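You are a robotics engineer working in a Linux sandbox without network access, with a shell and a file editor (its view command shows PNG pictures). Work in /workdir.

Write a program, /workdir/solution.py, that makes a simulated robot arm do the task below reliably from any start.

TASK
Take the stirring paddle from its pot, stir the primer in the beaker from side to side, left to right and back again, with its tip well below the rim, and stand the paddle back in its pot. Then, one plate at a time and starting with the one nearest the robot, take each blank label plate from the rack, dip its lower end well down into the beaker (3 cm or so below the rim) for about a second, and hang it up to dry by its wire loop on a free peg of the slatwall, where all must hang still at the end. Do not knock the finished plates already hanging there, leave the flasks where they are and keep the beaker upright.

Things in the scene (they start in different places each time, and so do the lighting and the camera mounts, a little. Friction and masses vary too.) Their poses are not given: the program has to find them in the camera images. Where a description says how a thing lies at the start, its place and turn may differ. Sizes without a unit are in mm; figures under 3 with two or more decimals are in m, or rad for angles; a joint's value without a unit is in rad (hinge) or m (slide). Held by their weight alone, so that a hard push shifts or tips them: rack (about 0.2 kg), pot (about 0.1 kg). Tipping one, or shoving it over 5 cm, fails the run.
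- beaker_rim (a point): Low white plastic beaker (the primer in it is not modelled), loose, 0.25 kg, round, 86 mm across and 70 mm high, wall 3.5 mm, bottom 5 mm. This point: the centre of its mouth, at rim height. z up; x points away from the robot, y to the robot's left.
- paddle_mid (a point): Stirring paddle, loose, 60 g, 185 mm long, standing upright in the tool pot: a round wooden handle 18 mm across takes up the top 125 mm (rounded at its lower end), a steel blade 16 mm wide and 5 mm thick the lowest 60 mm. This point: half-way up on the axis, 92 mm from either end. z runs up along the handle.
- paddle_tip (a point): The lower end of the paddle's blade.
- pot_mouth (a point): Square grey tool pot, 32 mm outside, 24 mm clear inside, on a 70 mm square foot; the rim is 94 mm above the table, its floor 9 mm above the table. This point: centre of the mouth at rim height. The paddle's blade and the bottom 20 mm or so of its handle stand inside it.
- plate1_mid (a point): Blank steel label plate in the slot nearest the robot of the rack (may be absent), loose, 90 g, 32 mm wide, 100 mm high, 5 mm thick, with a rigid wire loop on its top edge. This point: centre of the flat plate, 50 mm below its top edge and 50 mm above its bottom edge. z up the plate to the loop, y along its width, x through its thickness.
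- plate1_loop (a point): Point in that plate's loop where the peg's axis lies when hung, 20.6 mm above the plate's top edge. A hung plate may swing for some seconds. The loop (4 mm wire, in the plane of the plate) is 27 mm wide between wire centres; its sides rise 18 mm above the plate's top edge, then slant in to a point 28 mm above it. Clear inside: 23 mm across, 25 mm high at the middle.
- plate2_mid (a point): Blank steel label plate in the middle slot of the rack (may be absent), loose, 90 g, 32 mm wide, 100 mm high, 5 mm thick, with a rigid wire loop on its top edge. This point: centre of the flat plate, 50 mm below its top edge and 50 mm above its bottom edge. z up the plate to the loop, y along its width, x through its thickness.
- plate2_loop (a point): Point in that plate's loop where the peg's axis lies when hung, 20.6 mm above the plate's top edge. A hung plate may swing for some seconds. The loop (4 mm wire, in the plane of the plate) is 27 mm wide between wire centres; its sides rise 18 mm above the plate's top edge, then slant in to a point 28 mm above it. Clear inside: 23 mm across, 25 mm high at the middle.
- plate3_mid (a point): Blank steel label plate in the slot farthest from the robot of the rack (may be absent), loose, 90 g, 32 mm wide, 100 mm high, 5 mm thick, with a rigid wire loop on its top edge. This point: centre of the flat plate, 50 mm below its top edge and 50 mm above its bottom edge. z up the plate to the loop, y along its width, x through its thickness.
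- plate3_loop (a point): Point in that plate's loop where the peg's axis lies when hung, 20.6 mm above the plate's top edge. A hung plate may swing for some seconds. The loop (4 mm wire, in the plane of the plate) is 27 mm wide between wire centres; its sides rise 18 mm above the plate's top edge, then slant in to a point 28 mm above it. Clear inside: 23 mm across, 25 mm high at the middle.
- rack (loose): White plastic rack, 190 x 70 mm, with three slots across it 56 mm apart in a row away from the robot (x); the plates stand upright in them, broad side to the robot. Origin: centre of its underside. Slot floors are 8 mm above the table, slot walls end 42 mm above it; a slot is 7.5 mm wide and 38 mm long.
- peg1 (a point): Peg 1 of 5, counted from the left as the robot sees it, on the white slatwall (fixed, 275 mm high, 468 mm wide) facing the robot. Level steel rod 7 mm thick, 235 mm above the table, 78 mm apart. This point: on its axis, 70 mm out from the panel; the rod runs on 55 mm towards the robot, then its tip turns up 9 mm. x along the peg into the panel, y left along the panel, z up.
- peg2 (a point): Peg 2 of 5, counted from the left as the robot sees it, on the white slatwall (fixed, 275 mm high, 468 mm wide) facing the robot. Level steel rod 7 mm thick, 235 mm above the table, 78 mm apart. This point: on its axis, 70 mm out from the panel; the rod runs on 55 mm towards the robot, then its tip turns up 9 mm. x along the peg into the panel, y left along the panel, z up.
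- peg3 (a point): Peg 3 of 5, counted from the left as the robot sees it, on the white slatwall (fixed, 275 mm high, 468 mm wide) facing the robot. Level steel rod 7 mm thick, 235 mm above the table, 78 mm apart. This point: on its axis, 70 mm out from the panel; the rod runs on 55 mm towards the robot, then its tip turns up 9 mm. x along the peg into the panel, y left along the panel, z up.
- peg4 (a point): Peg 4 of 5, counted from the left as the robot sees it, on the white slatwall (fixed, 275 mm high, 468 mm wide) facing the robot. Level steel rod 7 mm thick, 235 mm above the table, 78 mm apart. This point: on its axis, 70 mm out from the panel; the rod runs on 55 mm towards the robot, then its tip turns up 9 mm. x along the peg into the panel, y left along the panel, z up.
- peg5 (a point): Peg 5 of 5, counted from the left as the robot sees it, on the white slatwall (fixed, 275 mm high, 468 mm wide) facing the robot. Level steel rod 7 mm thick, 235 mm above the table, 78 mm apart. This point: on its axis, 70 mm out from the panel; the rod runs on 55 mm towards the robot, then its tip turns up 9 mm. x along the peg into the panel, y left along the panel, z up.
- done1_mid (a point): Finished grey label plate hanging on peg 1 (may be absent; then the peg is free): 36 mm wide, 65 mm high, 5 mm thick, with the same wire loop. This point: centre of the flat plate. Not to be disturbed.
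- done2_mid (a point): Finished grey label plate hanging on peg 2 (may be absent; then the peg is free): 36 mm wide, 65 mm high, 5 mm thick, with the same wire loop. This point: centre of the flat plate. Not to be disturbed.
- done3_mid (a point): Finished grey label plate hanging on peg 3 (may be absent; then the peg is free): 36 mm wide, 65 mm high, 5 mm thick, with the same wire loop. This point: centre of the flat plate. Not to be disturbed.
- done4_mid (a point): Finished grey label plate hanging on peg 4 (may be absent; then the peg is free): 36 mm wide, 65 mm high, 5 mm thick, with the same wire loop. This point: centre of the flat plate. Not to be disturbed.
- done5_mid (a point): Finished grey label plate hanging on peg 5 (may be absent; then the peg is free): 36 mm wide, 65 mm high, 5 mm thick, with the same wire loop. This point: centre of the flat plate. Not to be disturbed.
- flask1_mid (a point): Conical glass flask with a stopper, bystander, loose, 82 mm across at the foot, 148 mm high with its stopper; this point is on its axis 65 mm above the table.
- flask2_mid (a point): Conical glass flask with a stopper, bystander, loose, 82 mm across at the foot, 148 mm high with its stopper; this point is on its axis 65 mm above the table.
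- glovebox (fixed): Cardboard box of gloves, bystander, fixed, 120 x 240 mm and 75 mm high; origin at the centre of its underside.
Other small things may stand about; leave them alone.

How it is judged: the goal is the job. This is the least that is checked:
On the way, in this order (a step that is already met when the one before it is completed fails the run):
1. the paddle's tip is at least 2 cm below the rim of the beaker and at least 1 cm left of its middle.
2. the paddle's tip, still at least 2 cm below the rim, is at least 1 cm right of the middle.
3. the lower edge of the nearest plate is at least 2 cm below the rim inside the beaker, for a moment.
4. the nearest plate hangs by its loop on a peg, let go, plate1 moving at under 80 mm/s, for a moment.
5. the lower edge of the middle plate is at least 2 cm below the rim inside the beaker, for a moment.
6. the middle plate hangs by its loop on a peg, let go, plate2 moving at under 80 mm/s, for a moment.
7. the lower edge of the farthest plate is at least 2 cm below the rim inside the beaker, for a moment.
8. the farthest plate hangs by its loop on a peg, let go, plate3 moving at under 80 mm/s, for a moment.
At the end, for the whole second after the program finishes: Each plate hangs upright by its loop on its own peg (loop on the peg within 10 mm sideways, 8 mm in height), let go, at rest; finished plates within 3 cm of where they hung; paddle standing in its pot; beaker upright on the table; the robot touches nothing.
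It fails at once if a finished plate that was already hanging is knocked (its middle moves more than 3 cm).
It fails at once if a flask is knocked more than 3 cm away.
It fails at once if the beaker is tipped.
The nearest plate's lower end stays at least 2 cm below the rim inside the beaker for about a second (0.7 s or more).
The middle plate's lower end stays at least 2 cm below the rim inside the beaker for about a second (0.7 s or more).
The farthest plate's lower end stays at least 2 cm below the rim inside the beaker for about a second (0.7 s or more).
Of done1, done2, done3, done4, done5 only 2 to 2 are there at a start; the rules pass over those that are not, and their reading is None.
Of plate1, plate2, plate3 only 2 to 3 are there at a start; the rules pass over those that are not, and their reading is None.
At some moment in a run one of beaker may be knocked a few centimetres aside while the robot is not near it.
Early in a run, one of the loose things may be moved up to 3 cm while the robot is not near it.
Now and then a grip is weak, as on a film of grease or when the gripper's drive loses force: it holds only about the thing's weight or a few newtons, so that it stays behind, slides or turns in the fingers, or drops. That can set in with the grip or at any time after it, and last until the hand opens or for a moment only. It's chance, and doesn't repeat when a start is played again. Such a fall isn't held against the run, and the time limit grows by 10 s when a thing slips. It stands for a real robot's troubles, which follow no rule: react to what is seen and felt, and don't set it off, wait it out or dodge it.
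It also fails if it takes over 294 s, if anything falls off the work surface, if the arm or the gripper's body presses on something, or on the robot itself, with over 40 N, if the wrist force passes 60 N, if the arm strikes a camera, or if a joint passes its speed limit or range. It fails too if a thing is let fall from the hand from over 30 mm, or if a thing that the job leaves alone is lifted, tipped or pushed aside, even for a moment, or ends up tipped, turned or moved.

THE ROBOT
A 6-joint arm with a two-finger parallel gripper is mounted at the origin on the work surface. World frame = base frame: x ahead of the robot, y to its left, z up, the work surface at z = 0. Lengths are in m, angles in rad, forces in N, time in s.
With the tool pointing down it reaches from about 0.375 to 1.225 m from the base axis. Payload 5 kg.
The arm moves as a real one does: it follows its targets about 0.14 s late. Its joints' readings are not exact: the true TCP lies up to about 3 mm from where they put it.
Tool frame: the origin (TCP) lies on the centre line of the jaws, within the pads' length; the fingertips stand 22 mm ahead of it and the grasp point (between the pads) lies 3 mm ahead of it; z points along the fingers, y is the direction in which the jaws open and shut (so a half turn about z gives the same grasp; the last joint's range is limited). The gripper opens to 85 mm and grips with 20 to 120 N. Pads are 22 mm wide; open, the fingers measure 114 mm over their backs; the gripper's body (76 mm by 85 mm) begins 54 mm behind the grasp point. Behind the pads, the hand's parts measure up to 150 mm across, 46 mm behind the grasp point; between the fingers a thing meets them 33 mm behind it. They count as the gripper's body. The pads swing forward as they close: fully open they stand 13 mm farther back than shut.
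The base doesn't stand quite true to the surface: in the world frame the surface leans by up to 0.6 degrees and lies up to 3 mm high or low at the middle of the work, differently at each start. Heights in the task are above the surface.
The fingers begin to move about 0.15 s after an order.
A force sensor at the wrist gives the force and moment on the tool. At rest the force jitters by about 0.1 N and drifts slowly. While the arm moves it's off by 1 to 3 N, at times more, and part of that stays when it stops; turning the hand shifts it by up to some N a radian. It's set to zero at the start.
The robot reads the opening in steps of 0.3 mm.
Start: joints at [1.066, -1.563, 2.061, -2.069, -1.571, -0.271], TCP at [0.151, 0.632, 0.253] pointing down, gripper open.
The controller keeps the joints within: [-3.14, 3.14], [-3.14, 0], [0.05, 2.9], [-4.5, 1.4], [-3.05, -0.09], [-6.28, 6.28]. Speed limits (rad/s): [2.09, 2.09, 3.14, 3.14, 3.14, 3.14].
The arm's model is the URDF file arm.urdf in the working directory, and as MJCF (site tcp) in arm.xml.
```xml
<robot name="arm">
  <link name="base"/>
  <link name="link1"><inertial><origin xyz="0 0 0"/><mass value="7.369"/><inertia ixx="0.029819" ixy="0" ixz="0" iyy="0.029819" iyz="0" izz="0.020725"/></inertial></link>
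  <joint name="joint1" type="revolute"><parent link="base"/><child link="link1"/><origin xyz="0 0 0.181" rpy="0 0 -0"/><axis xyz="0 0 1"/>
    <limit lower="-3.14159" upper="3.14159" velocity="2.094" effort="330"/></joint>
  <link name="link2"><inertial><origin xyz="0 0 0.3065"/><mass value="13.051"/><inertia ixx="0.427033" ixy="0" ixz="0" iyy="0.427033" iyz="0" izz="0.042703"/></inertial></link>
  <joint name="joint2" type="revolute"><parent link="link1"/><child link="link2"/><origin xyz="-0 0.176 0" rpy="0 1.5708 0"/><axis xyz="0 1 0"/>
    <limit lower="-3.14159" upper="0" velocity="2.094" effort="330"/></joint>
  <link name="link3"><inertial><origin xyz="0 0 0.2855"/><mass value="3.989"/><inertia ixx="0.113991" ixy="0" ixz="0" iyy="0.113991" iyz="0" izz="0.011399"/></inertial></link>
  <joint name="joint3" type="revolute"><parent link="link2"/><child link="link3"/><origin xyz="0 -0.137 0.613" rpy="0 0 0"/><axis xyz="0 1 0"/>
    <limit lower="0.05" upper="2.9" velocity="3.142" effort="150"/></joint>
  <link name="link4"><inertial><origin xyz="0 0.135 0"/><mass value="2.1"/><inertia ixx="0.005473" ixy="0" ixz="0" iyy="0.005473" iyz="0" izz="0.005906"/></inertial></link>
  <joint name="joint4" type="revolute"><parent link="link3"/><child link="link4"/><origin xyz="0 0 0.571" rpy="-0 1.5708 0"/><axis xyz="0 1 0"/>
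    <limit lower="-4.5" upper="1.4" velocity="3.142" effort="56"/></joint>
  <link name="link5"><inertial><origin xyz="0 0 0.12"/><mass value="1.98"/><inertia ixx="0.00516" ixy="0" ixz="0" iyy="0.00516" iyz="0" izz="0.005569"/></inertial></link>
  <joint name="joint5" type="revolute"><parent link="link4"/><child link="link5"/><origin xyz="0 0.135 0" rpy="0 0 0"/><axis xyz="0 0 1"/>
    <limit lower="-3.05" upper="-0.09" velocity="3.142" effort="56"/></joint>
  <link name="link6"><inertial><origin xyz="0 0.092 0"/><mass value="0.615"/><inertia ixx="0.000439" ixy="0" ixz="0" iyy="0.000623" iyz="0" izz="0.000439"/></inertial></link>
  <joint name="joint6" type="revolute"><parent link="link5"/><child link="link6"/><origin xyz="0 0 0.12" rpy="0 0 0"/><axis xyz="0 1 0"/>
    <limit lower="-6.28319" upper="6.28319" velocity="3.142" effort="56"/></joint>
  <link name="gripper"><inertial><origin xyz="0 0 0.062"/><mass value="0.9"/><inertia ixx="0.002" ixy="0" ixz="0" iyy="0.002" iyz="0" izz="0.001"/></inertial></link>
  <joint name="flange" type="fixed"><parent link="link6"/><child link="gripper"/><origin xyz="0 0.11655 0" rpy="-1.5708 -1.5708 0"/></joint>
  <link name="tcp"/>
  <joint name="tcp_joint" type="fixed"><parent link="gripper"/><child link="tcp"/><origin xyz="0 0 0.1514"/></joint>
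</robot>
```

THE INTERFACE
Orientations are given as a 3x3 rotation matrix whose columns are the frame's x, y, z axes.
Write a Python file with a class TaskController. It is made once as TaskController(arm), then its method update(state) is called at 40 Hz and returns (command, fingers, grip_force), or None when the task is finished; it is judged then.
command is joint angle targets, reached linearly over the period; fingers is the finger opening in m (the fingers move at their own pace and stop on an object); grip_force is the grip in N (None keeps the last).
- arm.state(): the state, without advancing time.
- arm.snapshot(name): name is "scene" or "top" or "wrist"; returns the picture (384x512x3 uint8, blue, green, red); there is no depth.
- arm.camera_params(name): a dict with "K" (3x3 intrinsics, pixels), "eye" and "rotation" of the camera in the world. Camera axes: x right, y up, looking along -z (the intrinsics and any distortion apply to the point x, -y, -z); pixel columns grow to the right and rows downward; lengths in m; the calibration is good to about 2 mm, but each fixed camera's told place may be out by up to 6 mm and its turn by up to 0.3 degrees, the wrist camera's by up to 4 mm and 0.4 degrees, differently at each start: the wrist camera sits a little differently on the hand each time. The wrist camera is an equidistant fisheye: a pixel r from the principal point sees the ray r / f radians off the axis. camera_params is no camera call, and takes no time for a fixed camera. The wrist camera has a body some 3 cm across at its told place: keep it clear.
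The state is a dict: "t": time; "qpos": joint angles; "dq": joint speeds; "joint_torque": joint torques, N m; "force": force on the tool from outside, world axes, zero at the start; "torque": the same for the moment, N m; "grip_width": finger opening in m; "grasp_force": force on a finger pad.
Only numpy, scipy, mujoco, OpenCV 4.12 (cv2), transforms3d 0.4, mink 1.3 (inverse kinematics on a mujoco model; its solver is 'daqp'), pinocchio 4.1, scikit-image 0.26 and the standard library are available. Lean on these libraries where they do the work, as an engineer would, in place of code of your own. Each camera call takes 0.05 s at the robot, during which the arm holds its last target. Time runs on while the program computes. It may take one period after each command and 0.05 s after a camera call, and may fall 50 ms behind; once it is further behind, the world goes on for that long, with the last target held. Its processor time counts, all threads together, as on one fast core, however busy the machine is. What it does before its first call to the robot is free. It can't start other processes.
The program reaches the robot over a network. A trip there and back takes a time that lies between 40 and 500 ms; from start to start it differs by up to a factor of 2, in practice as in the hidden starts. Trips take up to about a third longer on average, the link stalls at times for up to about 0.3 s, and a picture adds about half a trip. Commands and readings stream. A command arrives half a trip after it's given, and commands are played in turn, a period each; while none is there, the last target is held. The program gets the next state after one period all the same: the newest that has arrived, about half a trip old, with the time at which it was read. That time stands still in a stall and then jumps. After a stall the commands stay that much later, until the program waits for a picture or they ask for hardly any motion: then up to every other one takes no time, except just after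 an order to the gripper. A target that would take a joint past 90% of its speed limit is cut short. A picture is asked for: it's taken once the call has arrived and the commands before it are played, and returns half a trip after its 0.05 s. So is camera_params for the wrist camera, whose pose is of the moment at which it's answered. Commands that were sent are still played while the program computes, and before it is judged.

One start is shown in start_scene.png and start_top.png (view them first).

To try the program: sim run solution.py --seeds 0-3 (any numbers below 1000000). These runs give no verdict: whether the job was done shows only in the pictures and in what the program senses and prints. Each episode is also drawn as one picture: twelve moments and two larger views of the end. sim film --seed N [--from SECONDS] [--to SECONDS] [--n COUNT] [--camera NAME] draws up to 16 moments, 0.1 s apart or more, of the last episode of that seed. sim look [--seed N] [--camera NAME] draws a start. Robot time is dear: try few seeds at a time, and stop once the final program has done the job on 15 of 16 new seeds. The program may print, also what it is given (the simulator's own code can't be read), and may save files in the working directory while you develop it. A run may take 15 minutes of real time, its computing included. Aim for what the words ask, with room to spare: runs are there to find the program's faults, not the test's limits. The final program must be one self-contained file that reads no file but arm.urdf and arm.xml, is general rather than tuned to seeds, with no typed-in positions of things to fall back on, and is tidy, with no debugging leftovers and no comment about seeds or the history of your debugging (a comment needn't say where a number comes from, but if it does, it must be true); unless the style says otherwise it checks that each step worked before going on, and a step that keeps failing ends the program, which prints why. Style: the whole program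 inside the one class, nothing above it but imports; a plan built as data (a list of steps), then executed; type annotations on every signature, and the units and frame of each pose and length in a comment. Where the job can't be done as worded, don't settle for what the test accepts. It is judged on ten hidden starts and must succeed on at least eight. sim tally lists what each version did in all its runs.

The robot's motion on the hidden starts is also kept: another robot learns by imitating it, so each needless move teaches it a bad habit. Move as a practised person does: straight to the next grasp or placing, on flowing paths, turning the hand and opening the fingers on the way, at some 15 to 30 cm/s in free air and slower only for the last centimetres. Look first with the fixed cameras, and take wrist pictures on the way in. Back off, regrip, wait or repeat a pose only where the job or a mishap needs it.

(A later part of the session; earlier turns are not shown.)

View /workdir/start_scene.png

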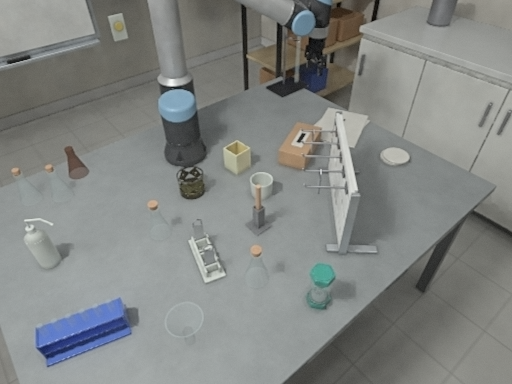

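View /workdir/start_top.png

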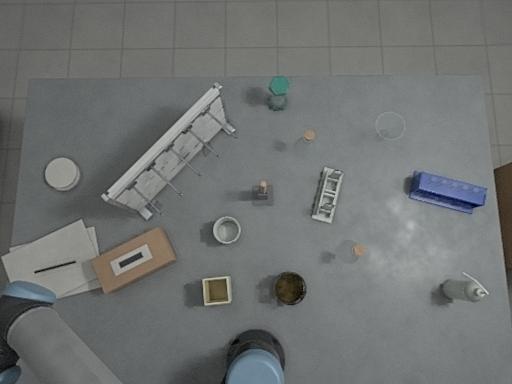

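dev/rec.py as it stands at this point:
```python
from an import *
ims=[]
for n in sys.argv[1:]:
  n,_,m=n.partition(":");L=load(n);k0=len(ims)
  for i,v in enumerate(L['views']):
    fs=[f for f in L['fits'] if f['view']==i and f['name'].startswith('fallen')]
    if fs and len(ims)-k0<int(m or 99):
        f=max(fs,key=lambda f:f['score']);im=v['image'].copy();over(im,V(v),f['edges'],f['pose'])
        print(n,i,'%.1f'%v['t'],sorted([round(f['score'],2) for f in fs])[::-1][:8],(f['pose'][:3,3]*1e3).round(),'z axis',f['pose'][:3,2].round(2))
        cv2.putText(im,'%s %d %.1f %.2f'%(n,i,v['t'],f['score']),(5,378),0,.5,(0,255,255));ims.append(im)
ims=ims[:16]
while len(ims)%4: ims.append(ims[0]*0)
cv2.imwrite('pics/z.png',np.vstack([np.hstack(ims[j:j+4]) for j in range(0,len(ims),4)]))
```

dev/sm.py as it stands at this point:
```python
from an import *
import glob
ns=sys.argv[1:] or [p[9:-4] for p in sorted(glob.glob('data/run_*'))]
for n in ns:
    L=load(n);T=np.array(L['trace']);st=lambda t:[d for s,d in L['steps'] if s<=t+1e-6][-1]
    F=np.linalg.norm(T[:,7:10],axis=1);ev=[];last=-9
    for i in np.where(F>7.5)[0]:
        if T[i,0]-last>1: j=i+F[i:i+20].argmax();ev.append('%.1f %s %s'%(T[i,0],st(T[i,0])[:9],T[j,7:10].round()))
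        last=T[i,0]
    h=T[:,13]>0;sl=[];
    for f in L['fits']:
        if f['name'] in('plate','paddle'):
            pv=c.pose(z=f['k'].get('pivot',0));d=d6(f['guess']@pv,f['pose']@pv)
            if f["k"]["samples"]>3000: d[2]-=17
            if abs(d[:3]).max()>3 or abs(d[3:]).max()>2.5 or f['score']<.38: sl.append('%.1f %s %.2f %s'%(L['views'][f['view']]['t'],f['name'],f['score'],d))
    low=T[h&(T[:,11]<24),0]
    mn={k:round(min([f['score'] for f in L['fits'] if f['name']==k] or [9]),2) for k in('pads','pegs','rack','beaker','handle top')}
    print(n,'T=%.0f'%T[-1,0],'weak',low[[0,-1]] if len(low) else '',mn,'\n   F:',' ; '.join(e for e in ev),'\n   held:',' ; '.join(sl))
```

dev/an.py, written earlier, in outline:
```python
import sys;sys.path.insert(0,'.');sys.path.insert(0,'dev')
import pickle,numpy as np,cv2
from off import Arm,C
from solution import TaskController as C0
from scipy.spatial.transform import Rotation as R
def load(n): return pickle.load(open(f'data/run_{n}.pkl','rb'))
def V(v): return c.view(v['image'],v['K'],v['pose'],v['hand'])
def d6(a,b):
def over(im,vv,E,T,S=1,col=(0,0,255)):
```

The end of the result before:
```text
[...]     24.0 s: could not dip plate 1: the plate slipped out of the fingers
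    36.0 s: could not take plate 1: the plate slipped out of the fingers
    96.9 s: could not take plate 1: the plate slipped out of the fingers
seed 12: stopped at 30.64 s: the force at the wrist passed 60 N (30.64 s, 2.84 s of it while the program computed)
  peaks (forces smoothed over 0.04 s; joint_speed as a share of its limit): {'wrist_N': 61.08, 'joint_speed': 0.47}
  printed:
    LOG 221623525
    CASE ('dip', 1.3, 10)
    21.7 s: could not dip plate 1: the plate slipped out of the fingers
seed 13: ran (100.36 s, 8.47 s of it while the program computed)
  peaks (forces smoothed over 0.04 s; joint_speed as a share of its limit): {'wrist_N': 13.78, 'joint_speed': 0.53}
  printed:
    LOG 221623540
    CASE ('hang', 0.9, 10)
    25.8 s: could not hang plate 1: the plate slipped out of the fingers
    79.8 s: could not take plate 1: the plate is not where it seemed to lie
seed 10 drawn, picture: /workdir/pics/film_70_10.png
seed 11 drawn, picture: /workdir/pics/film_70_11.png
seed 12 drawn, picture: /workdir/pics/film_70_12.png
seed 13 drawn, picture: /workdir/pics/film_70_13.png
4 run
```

```bash
cd /workdir; python dev/rec.py 221623582:12 221623525; python dev/sm.py 221623582 221623524 221623525 221623540
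```

View /workdir/pics/z.png

```text
221623582 8 23.7 [0.56, 0.42, 0.39, 0.38, 0.38, 0.32, 0.29, 0.27] [ 412. -130.    0.] z axis [-0.04  1.    0.  ]
221623582 9 24.8 [0.55, 0.5, 0.43, 0.33, 0.33, 0.31, 0.26, 0.26] [ 411. -129.   -2.] z axis [-0.03  1.    0.03]
221623582 10 30.1 [0.58] [ 414. -133.   -2.] z axis [-0.07  1.    0.02]
221623582 11 44.3 [0.66, 0.5, 0.5, 0.48, 0.42, 0.39, 0.38, 0.26] [ 440. -203.    0.] z axis [-0.09  1.   -0.  ]
221623582 12 45.4 [0.6, 0.45, 0.45, 0.44, 0.42, 0.4, 0.38, 0.22] [ 439. -203.   -2.] z axis [-0.09  1.    0.01]
221623582 13 51.2 [0.71] [ 437. -207.   -1.] z axis [-0.08  1.    0.01]
221623582 15 67.9 [0.47, 0.41, 0.35, 0.34, 0.33, 0.31, 0.3, 0.27] [359. 157.   1.] z axis [0.9  0.44 0.  ]
221623582 16 68.9 [0.44, 0.43, 0.42, 0.4, 0.32, 0.32, 0.31, 0.18] [436. 304.   3.] z axis [ 0.44 -0.9  -0.02]
221623582 17 71.4 [0.5, 0.49, 0.49, 0.46, 0.46, 0.45, 0.42, 0.4] [431. 296.   1.] z axis [-0.45  0.89 -0.  ]
221623582 18 72.5 [0.56, 0.47, 0.44, 0.41, 0.41, 0.4, 0.4, 0.38] [479.  86.   4.] z axis [-0.01 -0.2   0.98]
221623582 19 77.7 [0.23] [477.  85.   4.] z axis [ 0.02 -0.2   0.98]
221623525 8 22.9 [0.6, 0.44, 0.42, 0.42, 0.38, 0.37, 0.28, 0.28] [ 482. -132.   -2.] z axis [-0.12  0.99  0.  ]
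221623525 9 24.0 [0.59, 0.56, 0.4, 0.39, 0.37, 0.34, 0.26, 0.17] [ 484. -132.   -4.] z axis [-0.12  0.99  0.02]
221623525 10 29.1 [0.64] [ 483. -131.   -5.] z axis [-0.13  0.99  0.05]
221623582 T=78 weak [22.225 22.575] {'pads': 0.85, 'pegs': 0.34, 'rack': 0.75, 'beaker': 0.61, 'handle top': 0.86} 
   F: 32.0 take plat [-11.  10.  37.] ; 40.6 take plat [-10.   9.  29.] ; 54.2 take plat [-2.  3. 10.] ; 63.5 take plat [-0. -1. 10.] 
   held: 
221623524 T=97 weak [22.6   96.917] {'pads': 0.81, 'pegs': 0.21, 'rack': 0.55, 'beaker': 0.61, 'handle top': 0.87} 
   F:  
   held: 9.1 paddle 0.66 [ -4.1   0.  -41.8   1.3   5.8   0. ] ; 13.9 paddle 0.73 [-3.8  0.  -4.5 -0.2 -1.3 -0. ]
221623525 T=29 weak [21.308 21.658] {'pads': 0.79, 'pegs': 0.31, 'rack': 0.73, 'beaker': 0.69, 'handle top': 0.87} 
   F: 19.8 take plat [-0.  1.  8.] 
   held: 
221623540 T=99 weak [25.425 92.258] {'pads': 0.8, 'pegs': 0.47, 'rack': 0.69, 'beaker': 0.38, 'handle top': 0.85} 
   F: 36.3 take plat [-4. -3. 11.] ; 46.3 take plat [-1. -1.  9.] ; 59.8 take plat [-4.  1. 11.] ; 70.0 take plat [ 0.  2. 11.] ; 97.0 hang plat [-4.  3. 12.] 
   held: 9.2 paddle 0.70 [-4.6 -0.  -4.2  0.4 -1.1  0. ] ; 94.7 plate 0.50 [ 0.3  0.  -6.4  0.   1.5  0. ] ; 94.7 plate 0.60 [-1.1  0.  -7.2 -0.3  4.   0. ]
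```

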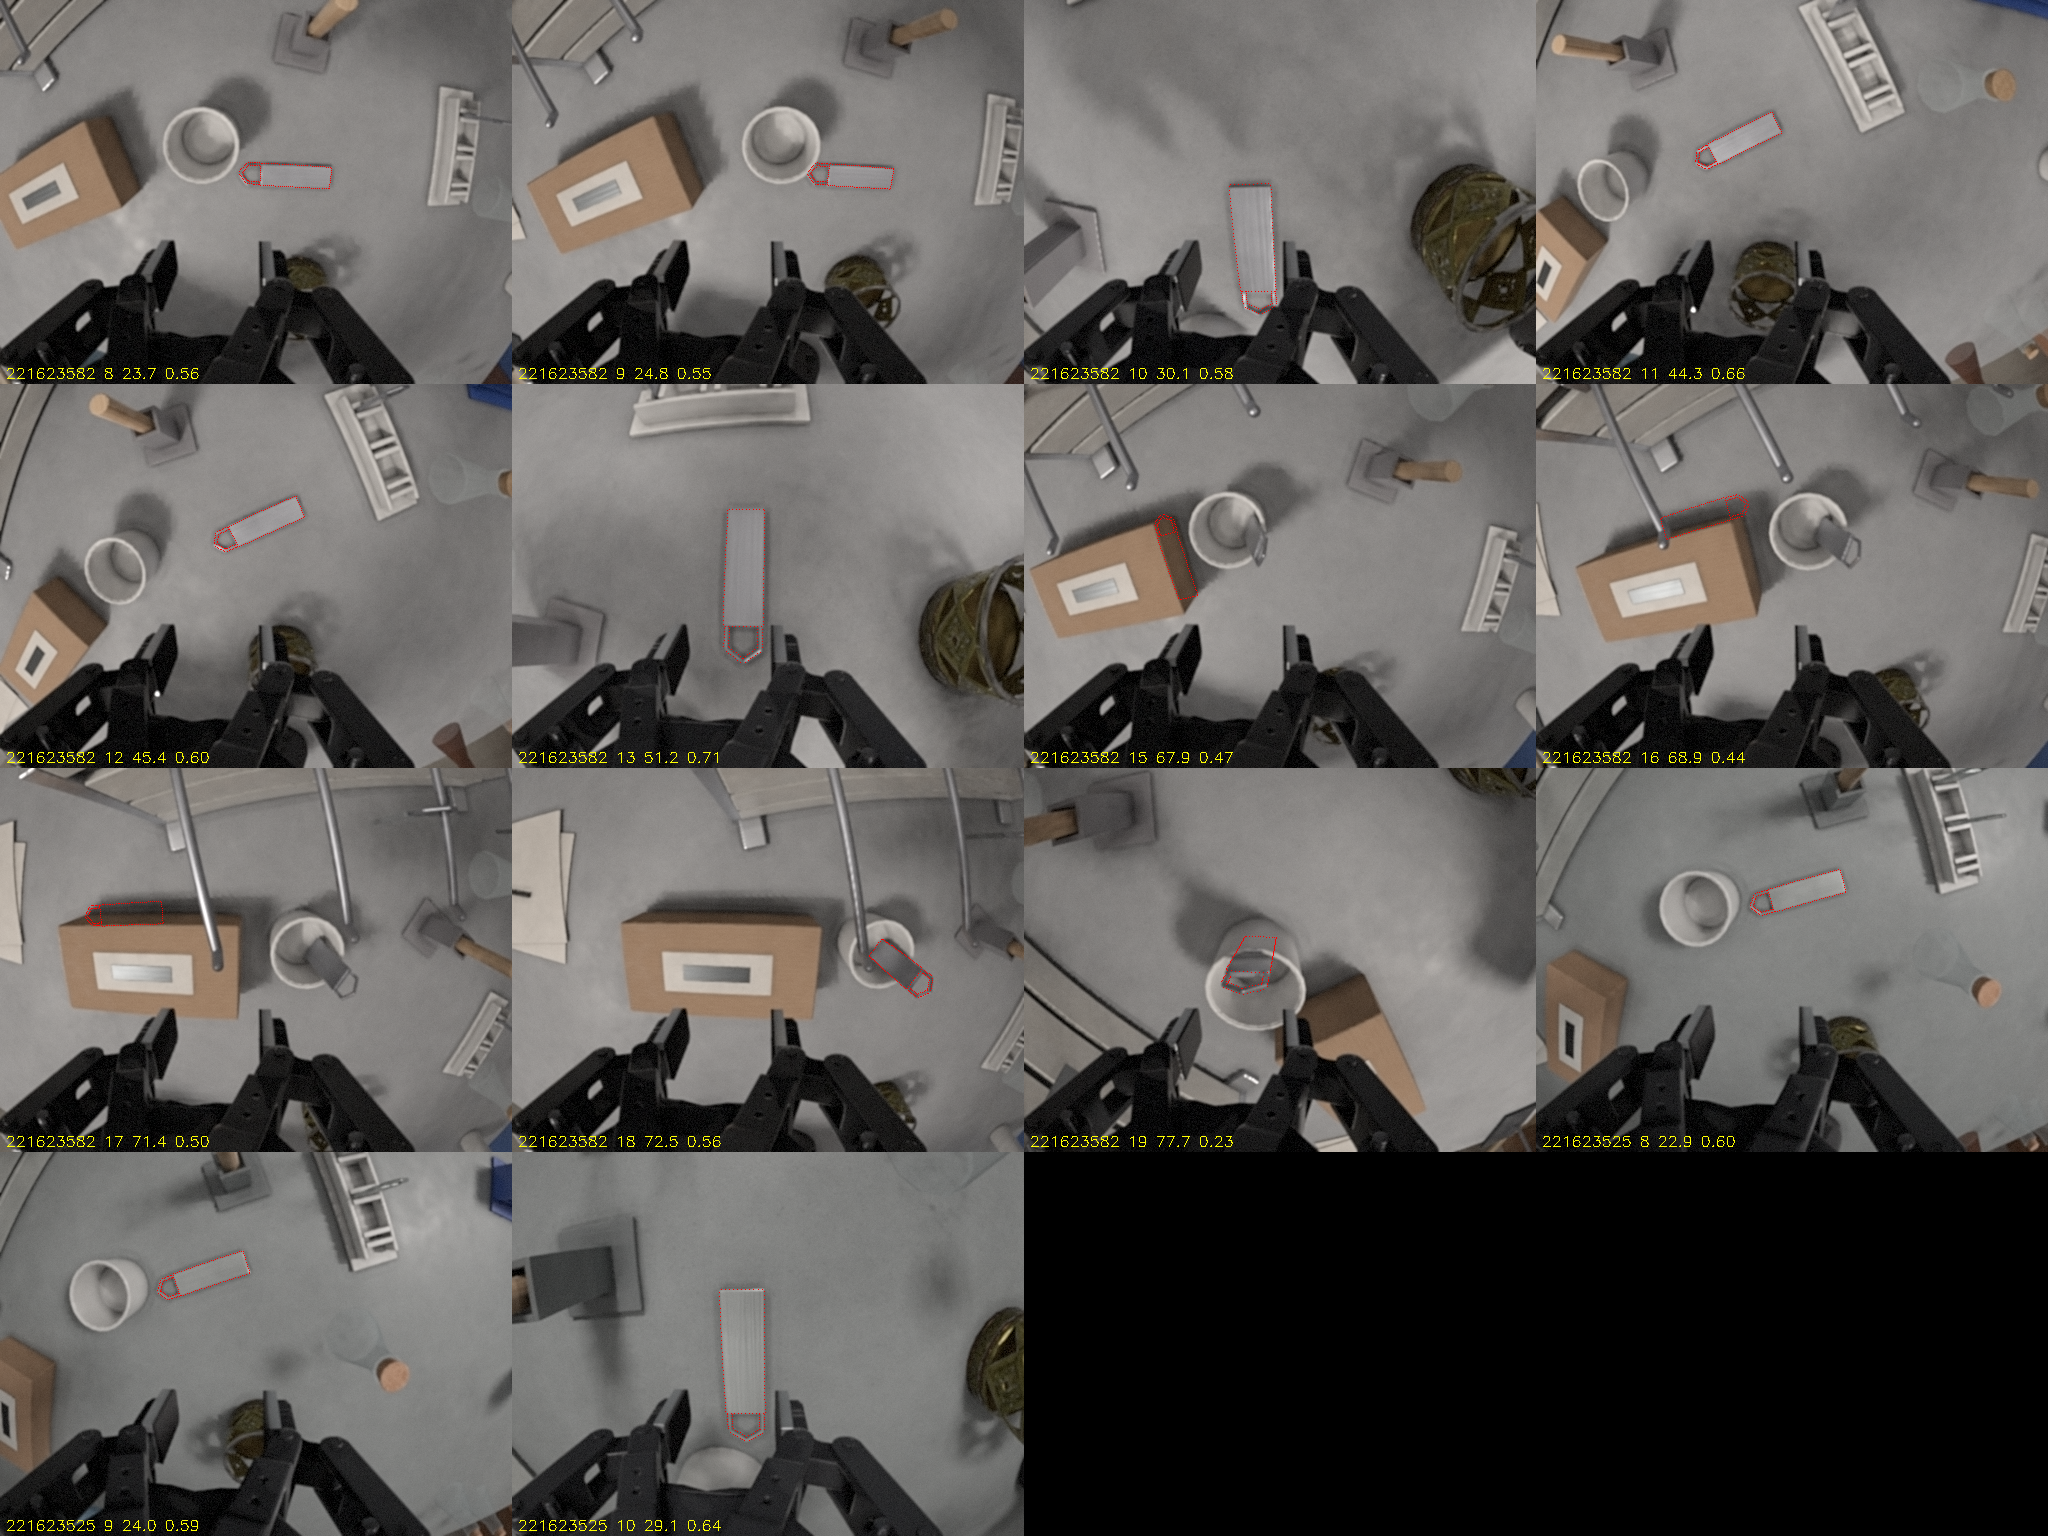

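```bash
cd /workdir; python - <<'E'
import sys;sys.path.insert(0,'dev')
from an import *
np.set_printoptions(precision=1,suppress=True,linewidth=200)
for n,spans in((221623582,[(31,34),(39.6,41.6)]),(221623540,[(35,37.5)])):
  L=load(n);T=np.array(L['trace']);print([round(f['pose'][2,3]*1e3,1) for f in L['fits'] if f['name'] in('pot','rack')])
  for a,b in spans:
    for r in T[(T[:,0]>a)&(T[:,0]<b)][::3]: print('%.2f'%r[0],r[[3,6]]*1e3,r[7:10],r[[10,12]]*1e3,round(r[11]))
    print()
E
python dev/rec.py 221623524:10 221623540:12
```

View /workdir/pics/z.png

```text
[np.float64(-1.6), np.float64(-1.4), np.float64(-1.4)]
31.01 [48.6 34.1] [ 0.2 -0.1 -0.4] [45.9 46. ] 0
31.09 [42.3 30.3] [ 1.2  0.3 -0.9] [45.9 46. ] 0
31.17 [37.4 27.9] [ 0.8  0.8 -0.8] [45.9 46. ] 0
31.24 [33.3 26.4] [ 0.5 -0.5 -0.8] [45.9 46. ] 0
31.32 [30.1 24.9] [ 0.6  0.2 -0.2] [45.9 46. ] 0
31.39 [27.8 23.8] [ 0.7  0.6 -0.2] [45.9 46. ] 0
31.46 [26.2 23.3] [ 0.5  0.  -0. ] [45.9 46. ] 0
31.54 [24.7 23.3] [-0.  -0.7 -0.1] [45.9 46. ] 0
31.62 [23.9 23.2] [ 0.4 -0.1  0.1] [45.9 46. ] 0
31.69 [23.5 23. ] [0.4 0.1 0. ] [45.9 46. ] 0
31.77 [23.3 22.7] [0.2 0.1 0.3] [45.9 46. ] 0
31.83 [23.1 22.5] [0.5 0.1 0.2] [45.9 46. ] 0
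31.89 [23.  22.3] [0.2 0.4 1.9] [46.1 46. ] 1
31.98 [22.8 22.2] [-3.8  4.  15.1] [46.1 46. ] 7
32.07 [22.7 22.2] [-7.3  6.9 25.2] [46.1 46. ] 13
32.14 [22.6 22.3] [-10.5   9.4  34.4] [46.1 46. ] 17
32.22 [22.6 22.4] [-11.3  10.   37. ] [46.1 46. ] 18
32.29 [22.6 22.6] [-10.8   9.6  34.6] [46.1 46. ] 17
32.37 [22.7 22.7] [-9.   7.9 28.6] [46.1 46. ] 14
32.44 [22.7 22.8] [-6.8  6.  21.4] [46.1 46. ] 11
32.52 [22.8 22.8] [-4.5  4.2 14.7] [46.1 46. ] 7
32.58 [22.8 22.9] [-3.3  3.2 10.8] [46.1 46. ] 5
32.67 [22.8 23.7] [-2.6  2.6  8.7] [46.1 46. ] 4
32.68 [22.9 24.3] [-2.4  2.5  8.4] [46.1 46. ] 4
32.82 [23.3 24.3] [ 0.3 -0.2 -0.2] [46.1  0. ] 0
32.89 [23.6 24.3] [ 0.5 -0.2  0.2] [45.9  0. ] 0
32.97 [23.9 24.3] [ 0.3 -0.6  0.2] [45.9  0. ] 0
33.03 [24.1 24.3] [ 0.3 -0.2 -0. ] [45.9  0. ] 0
33.12 [24.3 24.3] [ 0.3 -0.2 -0. ] [38.8  0. ] 0
33.19 [24.4 24.3] [-36.2  12.5  68. ] [29.8  0. ] 65
33.38 [24.5 24.3] [-26.1   7.2  47.5] [29.5  0. ] 68
33.44 [24.5 24.4] [-26.    7.2  47.4] [29.5  0. ] 68
33.52 [24.5 25.1] [-25.9   7.1  47.1] [29.5  0. ] 68
33.60 [24.6 26.7] [-21.4   4.2  35.7] [29.5  0. ] 68
33.67 [24.9 29.6] [ 0.2 -0.3 -0.3] [28.9  0. ] 69
33.75 [26.  33.9] [ 0.5 -0.1 -1. ] [28.9  0. ] 69
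33.83 [28.  39.6] [ 0.6 -0.9 -1.7] [28.9  0. ] 69
33.90 [31.4 46.5] [ 0.7  0.  -1.9] [28.9  0. ] 69
33.98 [36.1 54.6] [ 0.1  0.3 -1.7] [28.9  0. ] 69

39.62 [27.5 26.9] [ 0.2 -0.2 -0.9] [28.9  0. ] 69
39.70 [27.3 26.7] [ 0.1 -0.2 -1. ] [28.9  0. ] 69
39.77 [27.1 26.5] [ 0.3  0.  -1. ] [28.9  0. ] 69
39.85 [26.8 26.3] [ 0.1  0.1 -1. ] [28.9  0. ] 69
39.92 [26.6 26. ] [ 0.2 -0.1 -0.9] [28.9  0. ] 69
40.00 [26.4 25.8] [ 0.3  0.  -0.9] [28.9  0. ] 69
40.08 [26.2 25.6] [ 0.3 -0.1 -0.9] [28.9  0. ] 69
40.15 [25.9 25.4] [ 0.5 -0.3 -0.9] [28.9  0. ] 69
40.23 [25.7 25.1] [ 0.3 -0.3 -0.8] [28.9  0. ] 69
40.30 [25.5 24.9] [ 0.7 -0.1 -0.7] [28.9  0. ] 69
40.37 [25.3 24.7] [ 0.5 -0.3 -0.9] [28.9  0. ] 69
40.45 [25.  24.5] [ 0.4 -0.2 -0.8] [28.9  0. ] 69
40.52 [24.8 24.2] [ 0.6 -0.5 -0.6] [28.9  0. ] 69
40.60 [24.6 24. ] [0.3 0.1 0.2] [28.9  0. ] 69
40.67 [24.5 24. ] [-3.   3.1 11.1] [28.9  0. ] 73
40.75 [24.4 24. ] [-8.1  7.5 25.3] [28.9  0. ] 77
40.82 [24.3 24.1] [-9.8  8.7 28.5] [28.9  0. ] 78
40.89 [24.4 24.2] [-9.4  8.3 27.6] [28.9  0. ] 78
40.98 [24.4 24.4] [-7.9  7.  22.6] [28.9  0. ] 76
41.04 [24.4 24.5] [-5.9  5.2 16.8] [28.9  0. ] 75
41.12 [24.5 24.5] [-3.2  2.9  9.9] [28.9  0. ] 73
41.20 [24.5 24.5] [-1.8  1.4  5.4] [28.9  0. ] 71
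41.27 [24.5 24.5] [-0.8  0.6  3.1] [28.9 46. ] 71
41.35 [24.5 24.5] [-0.4  0.4  2.2] [28.9 46. ] 70
41.42 [24.5 24.5] [0.6 0.  0.2] [29.5 46. ] 55
41.50 [24.5 24.5] [ 0.2 -0.3  0.3] [39.9 46. ] 0
41.58 [24.5 24.6] [ 0.2 -0.2  0.3] [45.9 46. ] 0

[np.float64(-3.7), np.float64(-3.3), np.float64(-2.8)]
35.01 [30.7 26.2] [ 0.3 -0.  -0.2] [45.9 46. ] 0
35.08 [28.8 25.7] [ 0.5 -0.5 -0.4] [45.9 46. ] 0
35.16 [27.4 25.7] [-0.1 -0.1  0.3] [45.9 46. ] 0
35.23 [26.4 25.6] [-0.1  0.1 -0.1] [45.9 46. ] 0
35.31 [25.9 25.4] [ 0.3 -0.3  0.1] [45.9 46. ] 0
35.38 [25.7 25.1] [ 0.2 -0.4  0.1] [45.9 46. ] 0
35.46 [25.5 24.9] [ 0.3 -0.2 -0.1] [45.9 46. ] 0
35.53 [25.3 24.7] [-0.1 -0.1  0.3] [45.9 46. ] 0
35.61 [25.1 24.5] [ 0.2  0.  -0. ] [45.9 46. ] 0
35.68 [24.9 24.2] [-0.1 -0.1  0.1] [45.9 46. ] 0
35.76 [24.7 24. ] [ 0.1 -0.2  0.2] [45.9 46. ] 0
35.83 [24.5 23.8] [0.3 0.1 0.1] [45.9 46. ] 0
35.91 [24.2 23.6] [ 0.1 -0.2 -0. ] [45.9 46. ] 0
35.98 [24.  23.3] [ 0.3 -0.5 -0.4] [45.9 46. ] 0
36.06 [23.8 23.1] [ 0.4 -0.5 -0. ] [45.9 46. ] 0
36.13 [23.6 22.9] [ 0.2 -0.3  1.3] [45.9 46. ] 1
36.21 [23.4 22.9] [-1.1 -1.3  4.5] [46.1 46. ] 2
36.28 [23.3 22.9] [-2.9 -2.   8.3] [46.1 46. ] 4
36.36 [23.2 23. ] [-3.8 -2.8 10.4] [46.1 46. ] 5
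36.43 [23.2 23.2] [-4.1 -3.1 10.7] [46.1 46. ] 5
36.51 [23.2 23.3] [-3.6 -2.8  9.6] [46.1 46. ] 5
36.59 [23.3 23.4] [-2.8 -2.2  7.4] [46.1 46. ] 4
36.66 [23.4 23.5] [-1.9 -1.5  5.5] [46.1 46. ] 3
36.73 [23.5 23.5] [-1.4 -1.1  3.4] [46.1 46. ] 2
36.81 [23.5 23.7] [-0.6 -0.6  2.3] [46.1 46. ] 1
36.88 [23.5 24.8] [-0.4 -0.6  1.7] [46.1 46. ] 1
36.96 [23.6 25. ] [-0.  -0.   0.1] [46.1  0. ] 0
37.03 [24.1 25. ] [-0.3  0.1 -0.1] [45.9  0. ] 0
37.12 [24.7 25. ] [-0.  -0.   0.2] [45.9  0. ] 0
37.18 [24.9 25. ] [-0.  -0.2  0. ] [44.5  0. ] 0
37.27 [25. 25.] [-0.1 -0.2  0.1] [32.8  0. ] 0
37.34 [25.3 25. ] [-1.3 -0.4  7.4] [27.3  0. ] 69

221623524 9 25.5 [0.53, 0.52, 0.49, 0.49, 0.49, 0.48, 0.31, 0.31] [419.  36.  -0.] z axis [0.41 0.31 0.86]
221623524 10 26.5 [0.58, 0.55, 0.54, 0.52, 0.51, 0.51, 0.32, 0.23] [420.  35.   2.] z axis [0.41 0.36 0.84]
221623524 11 32.5 [0.32] [410.  43.   2.] z axis [0.43 0.31 0.85]
221623524 12 39.2 [0.54, 0.53, 0.53, 0.5, 0.46, 0.46, 0.43, 0.39] [414.  47.   0.] z axis [0.51 0.2  0.83]
221623524 13 40.4 [0.53, 0.52, 0.52, 0.49, 0.48, 0.48, 0.22, 0.2] [410.  46.   0.] z axis [0.56 0.18 0.81]
221623524 14 46.9 [0.67] [406.  45.  -2.] z axis [0.53 0.22 0.82]
221623524 16 64.5 [0.56, 0.54, 0.53, 0.53, 0.27, 0.27, 0.26, 0.25] [430.  71.   1.] z axis [-0.11 -0.58  0.8 ]
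221623524 17 65.5 [0.48, 0.47, 0.46, 0.46, 0.28, 0.23, 0.22, 0.22] [429.  71.  -2.] z axis [-0.11 -0.55  0.83]
221623524 18 70.0 [0.6] [430.  71.  -4.] z axis [-0.12 -0.55  0.83]
221623524 20 87.3 [0.47, 0.46, 0.43, 0.35, 0.31, 0.28, 0.24, 0.23] [422.  38.   1.] z axis [0.17 0.56 0.81]
221623540 9 27.2 [0.57, 0.5, 0.5, 0.48, 0.43, 0.39, 0.29, 0.14] [546. 207.  -1.] z axis [0.3  0.96 0.  ]
221623540 10 28.2 [0.72, 0.52, 0.52, 0.47, 0.43, 0.4, 0.26, 0.1] [545. 207.  -2.] z axis [0.29 0.96 0.02]
221623540 11 33.7 [0.77] [544. 208.  -2.] z axis [0.29 0.96 0.04]
221623540 12 50.8 [0.71, 0.7, 0.69, 0.53, 0.48, 0.45, 0.41, 0.17] [602.  49.  -2.] z axis [-0.64  0.77  0.  ]
221623540 13 51.9 [0.64, 0.64, 0.64, 0.49, 0.47, 0.42, 0.37, 0.19] [602.  49.  -3.] z axis [-0.64  0.77  0.01]
221623540 14 57.2 [0.73] [601.  47.  -3.] z axis [-0.65  0.76  0.01]
221623540 16 74.6 [0.37, 0.34, 0.33, 0.31, 0.29, 0.27, 0.23, 0.21] [439. 130.   4.] z axis [0.1  0.25 0.96]
221623540 17 75.7 [0.52, 0.48, 0.38, 0.36, 0.35, 0.31, 0.23, 0.23] [439. 130.   4.] z axis [0.1  0.25 0.96]
221623540 18 79.8 [0.13] [434. 132.   4.] z axis [0.13 0.24 0.96]
221623540 19 82.0 [0.43, 0.33, 0.32, 0.31, 0.3, 0.28, 0.28, 0.27] [417. 133.   3.] z axis [0.06 0.01 1.  ]
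221623540 20 83.1 [0.48, 0.46, 0.38, 0.37, 0.37, 0.34, 0.24, 0.24] [439. 131.   4.] z axis [0.1  0.25 0.96]
221623540 21 87.8 [0.58] [435. 129.   5.] z axis [0.1  0.25 0.96]
```

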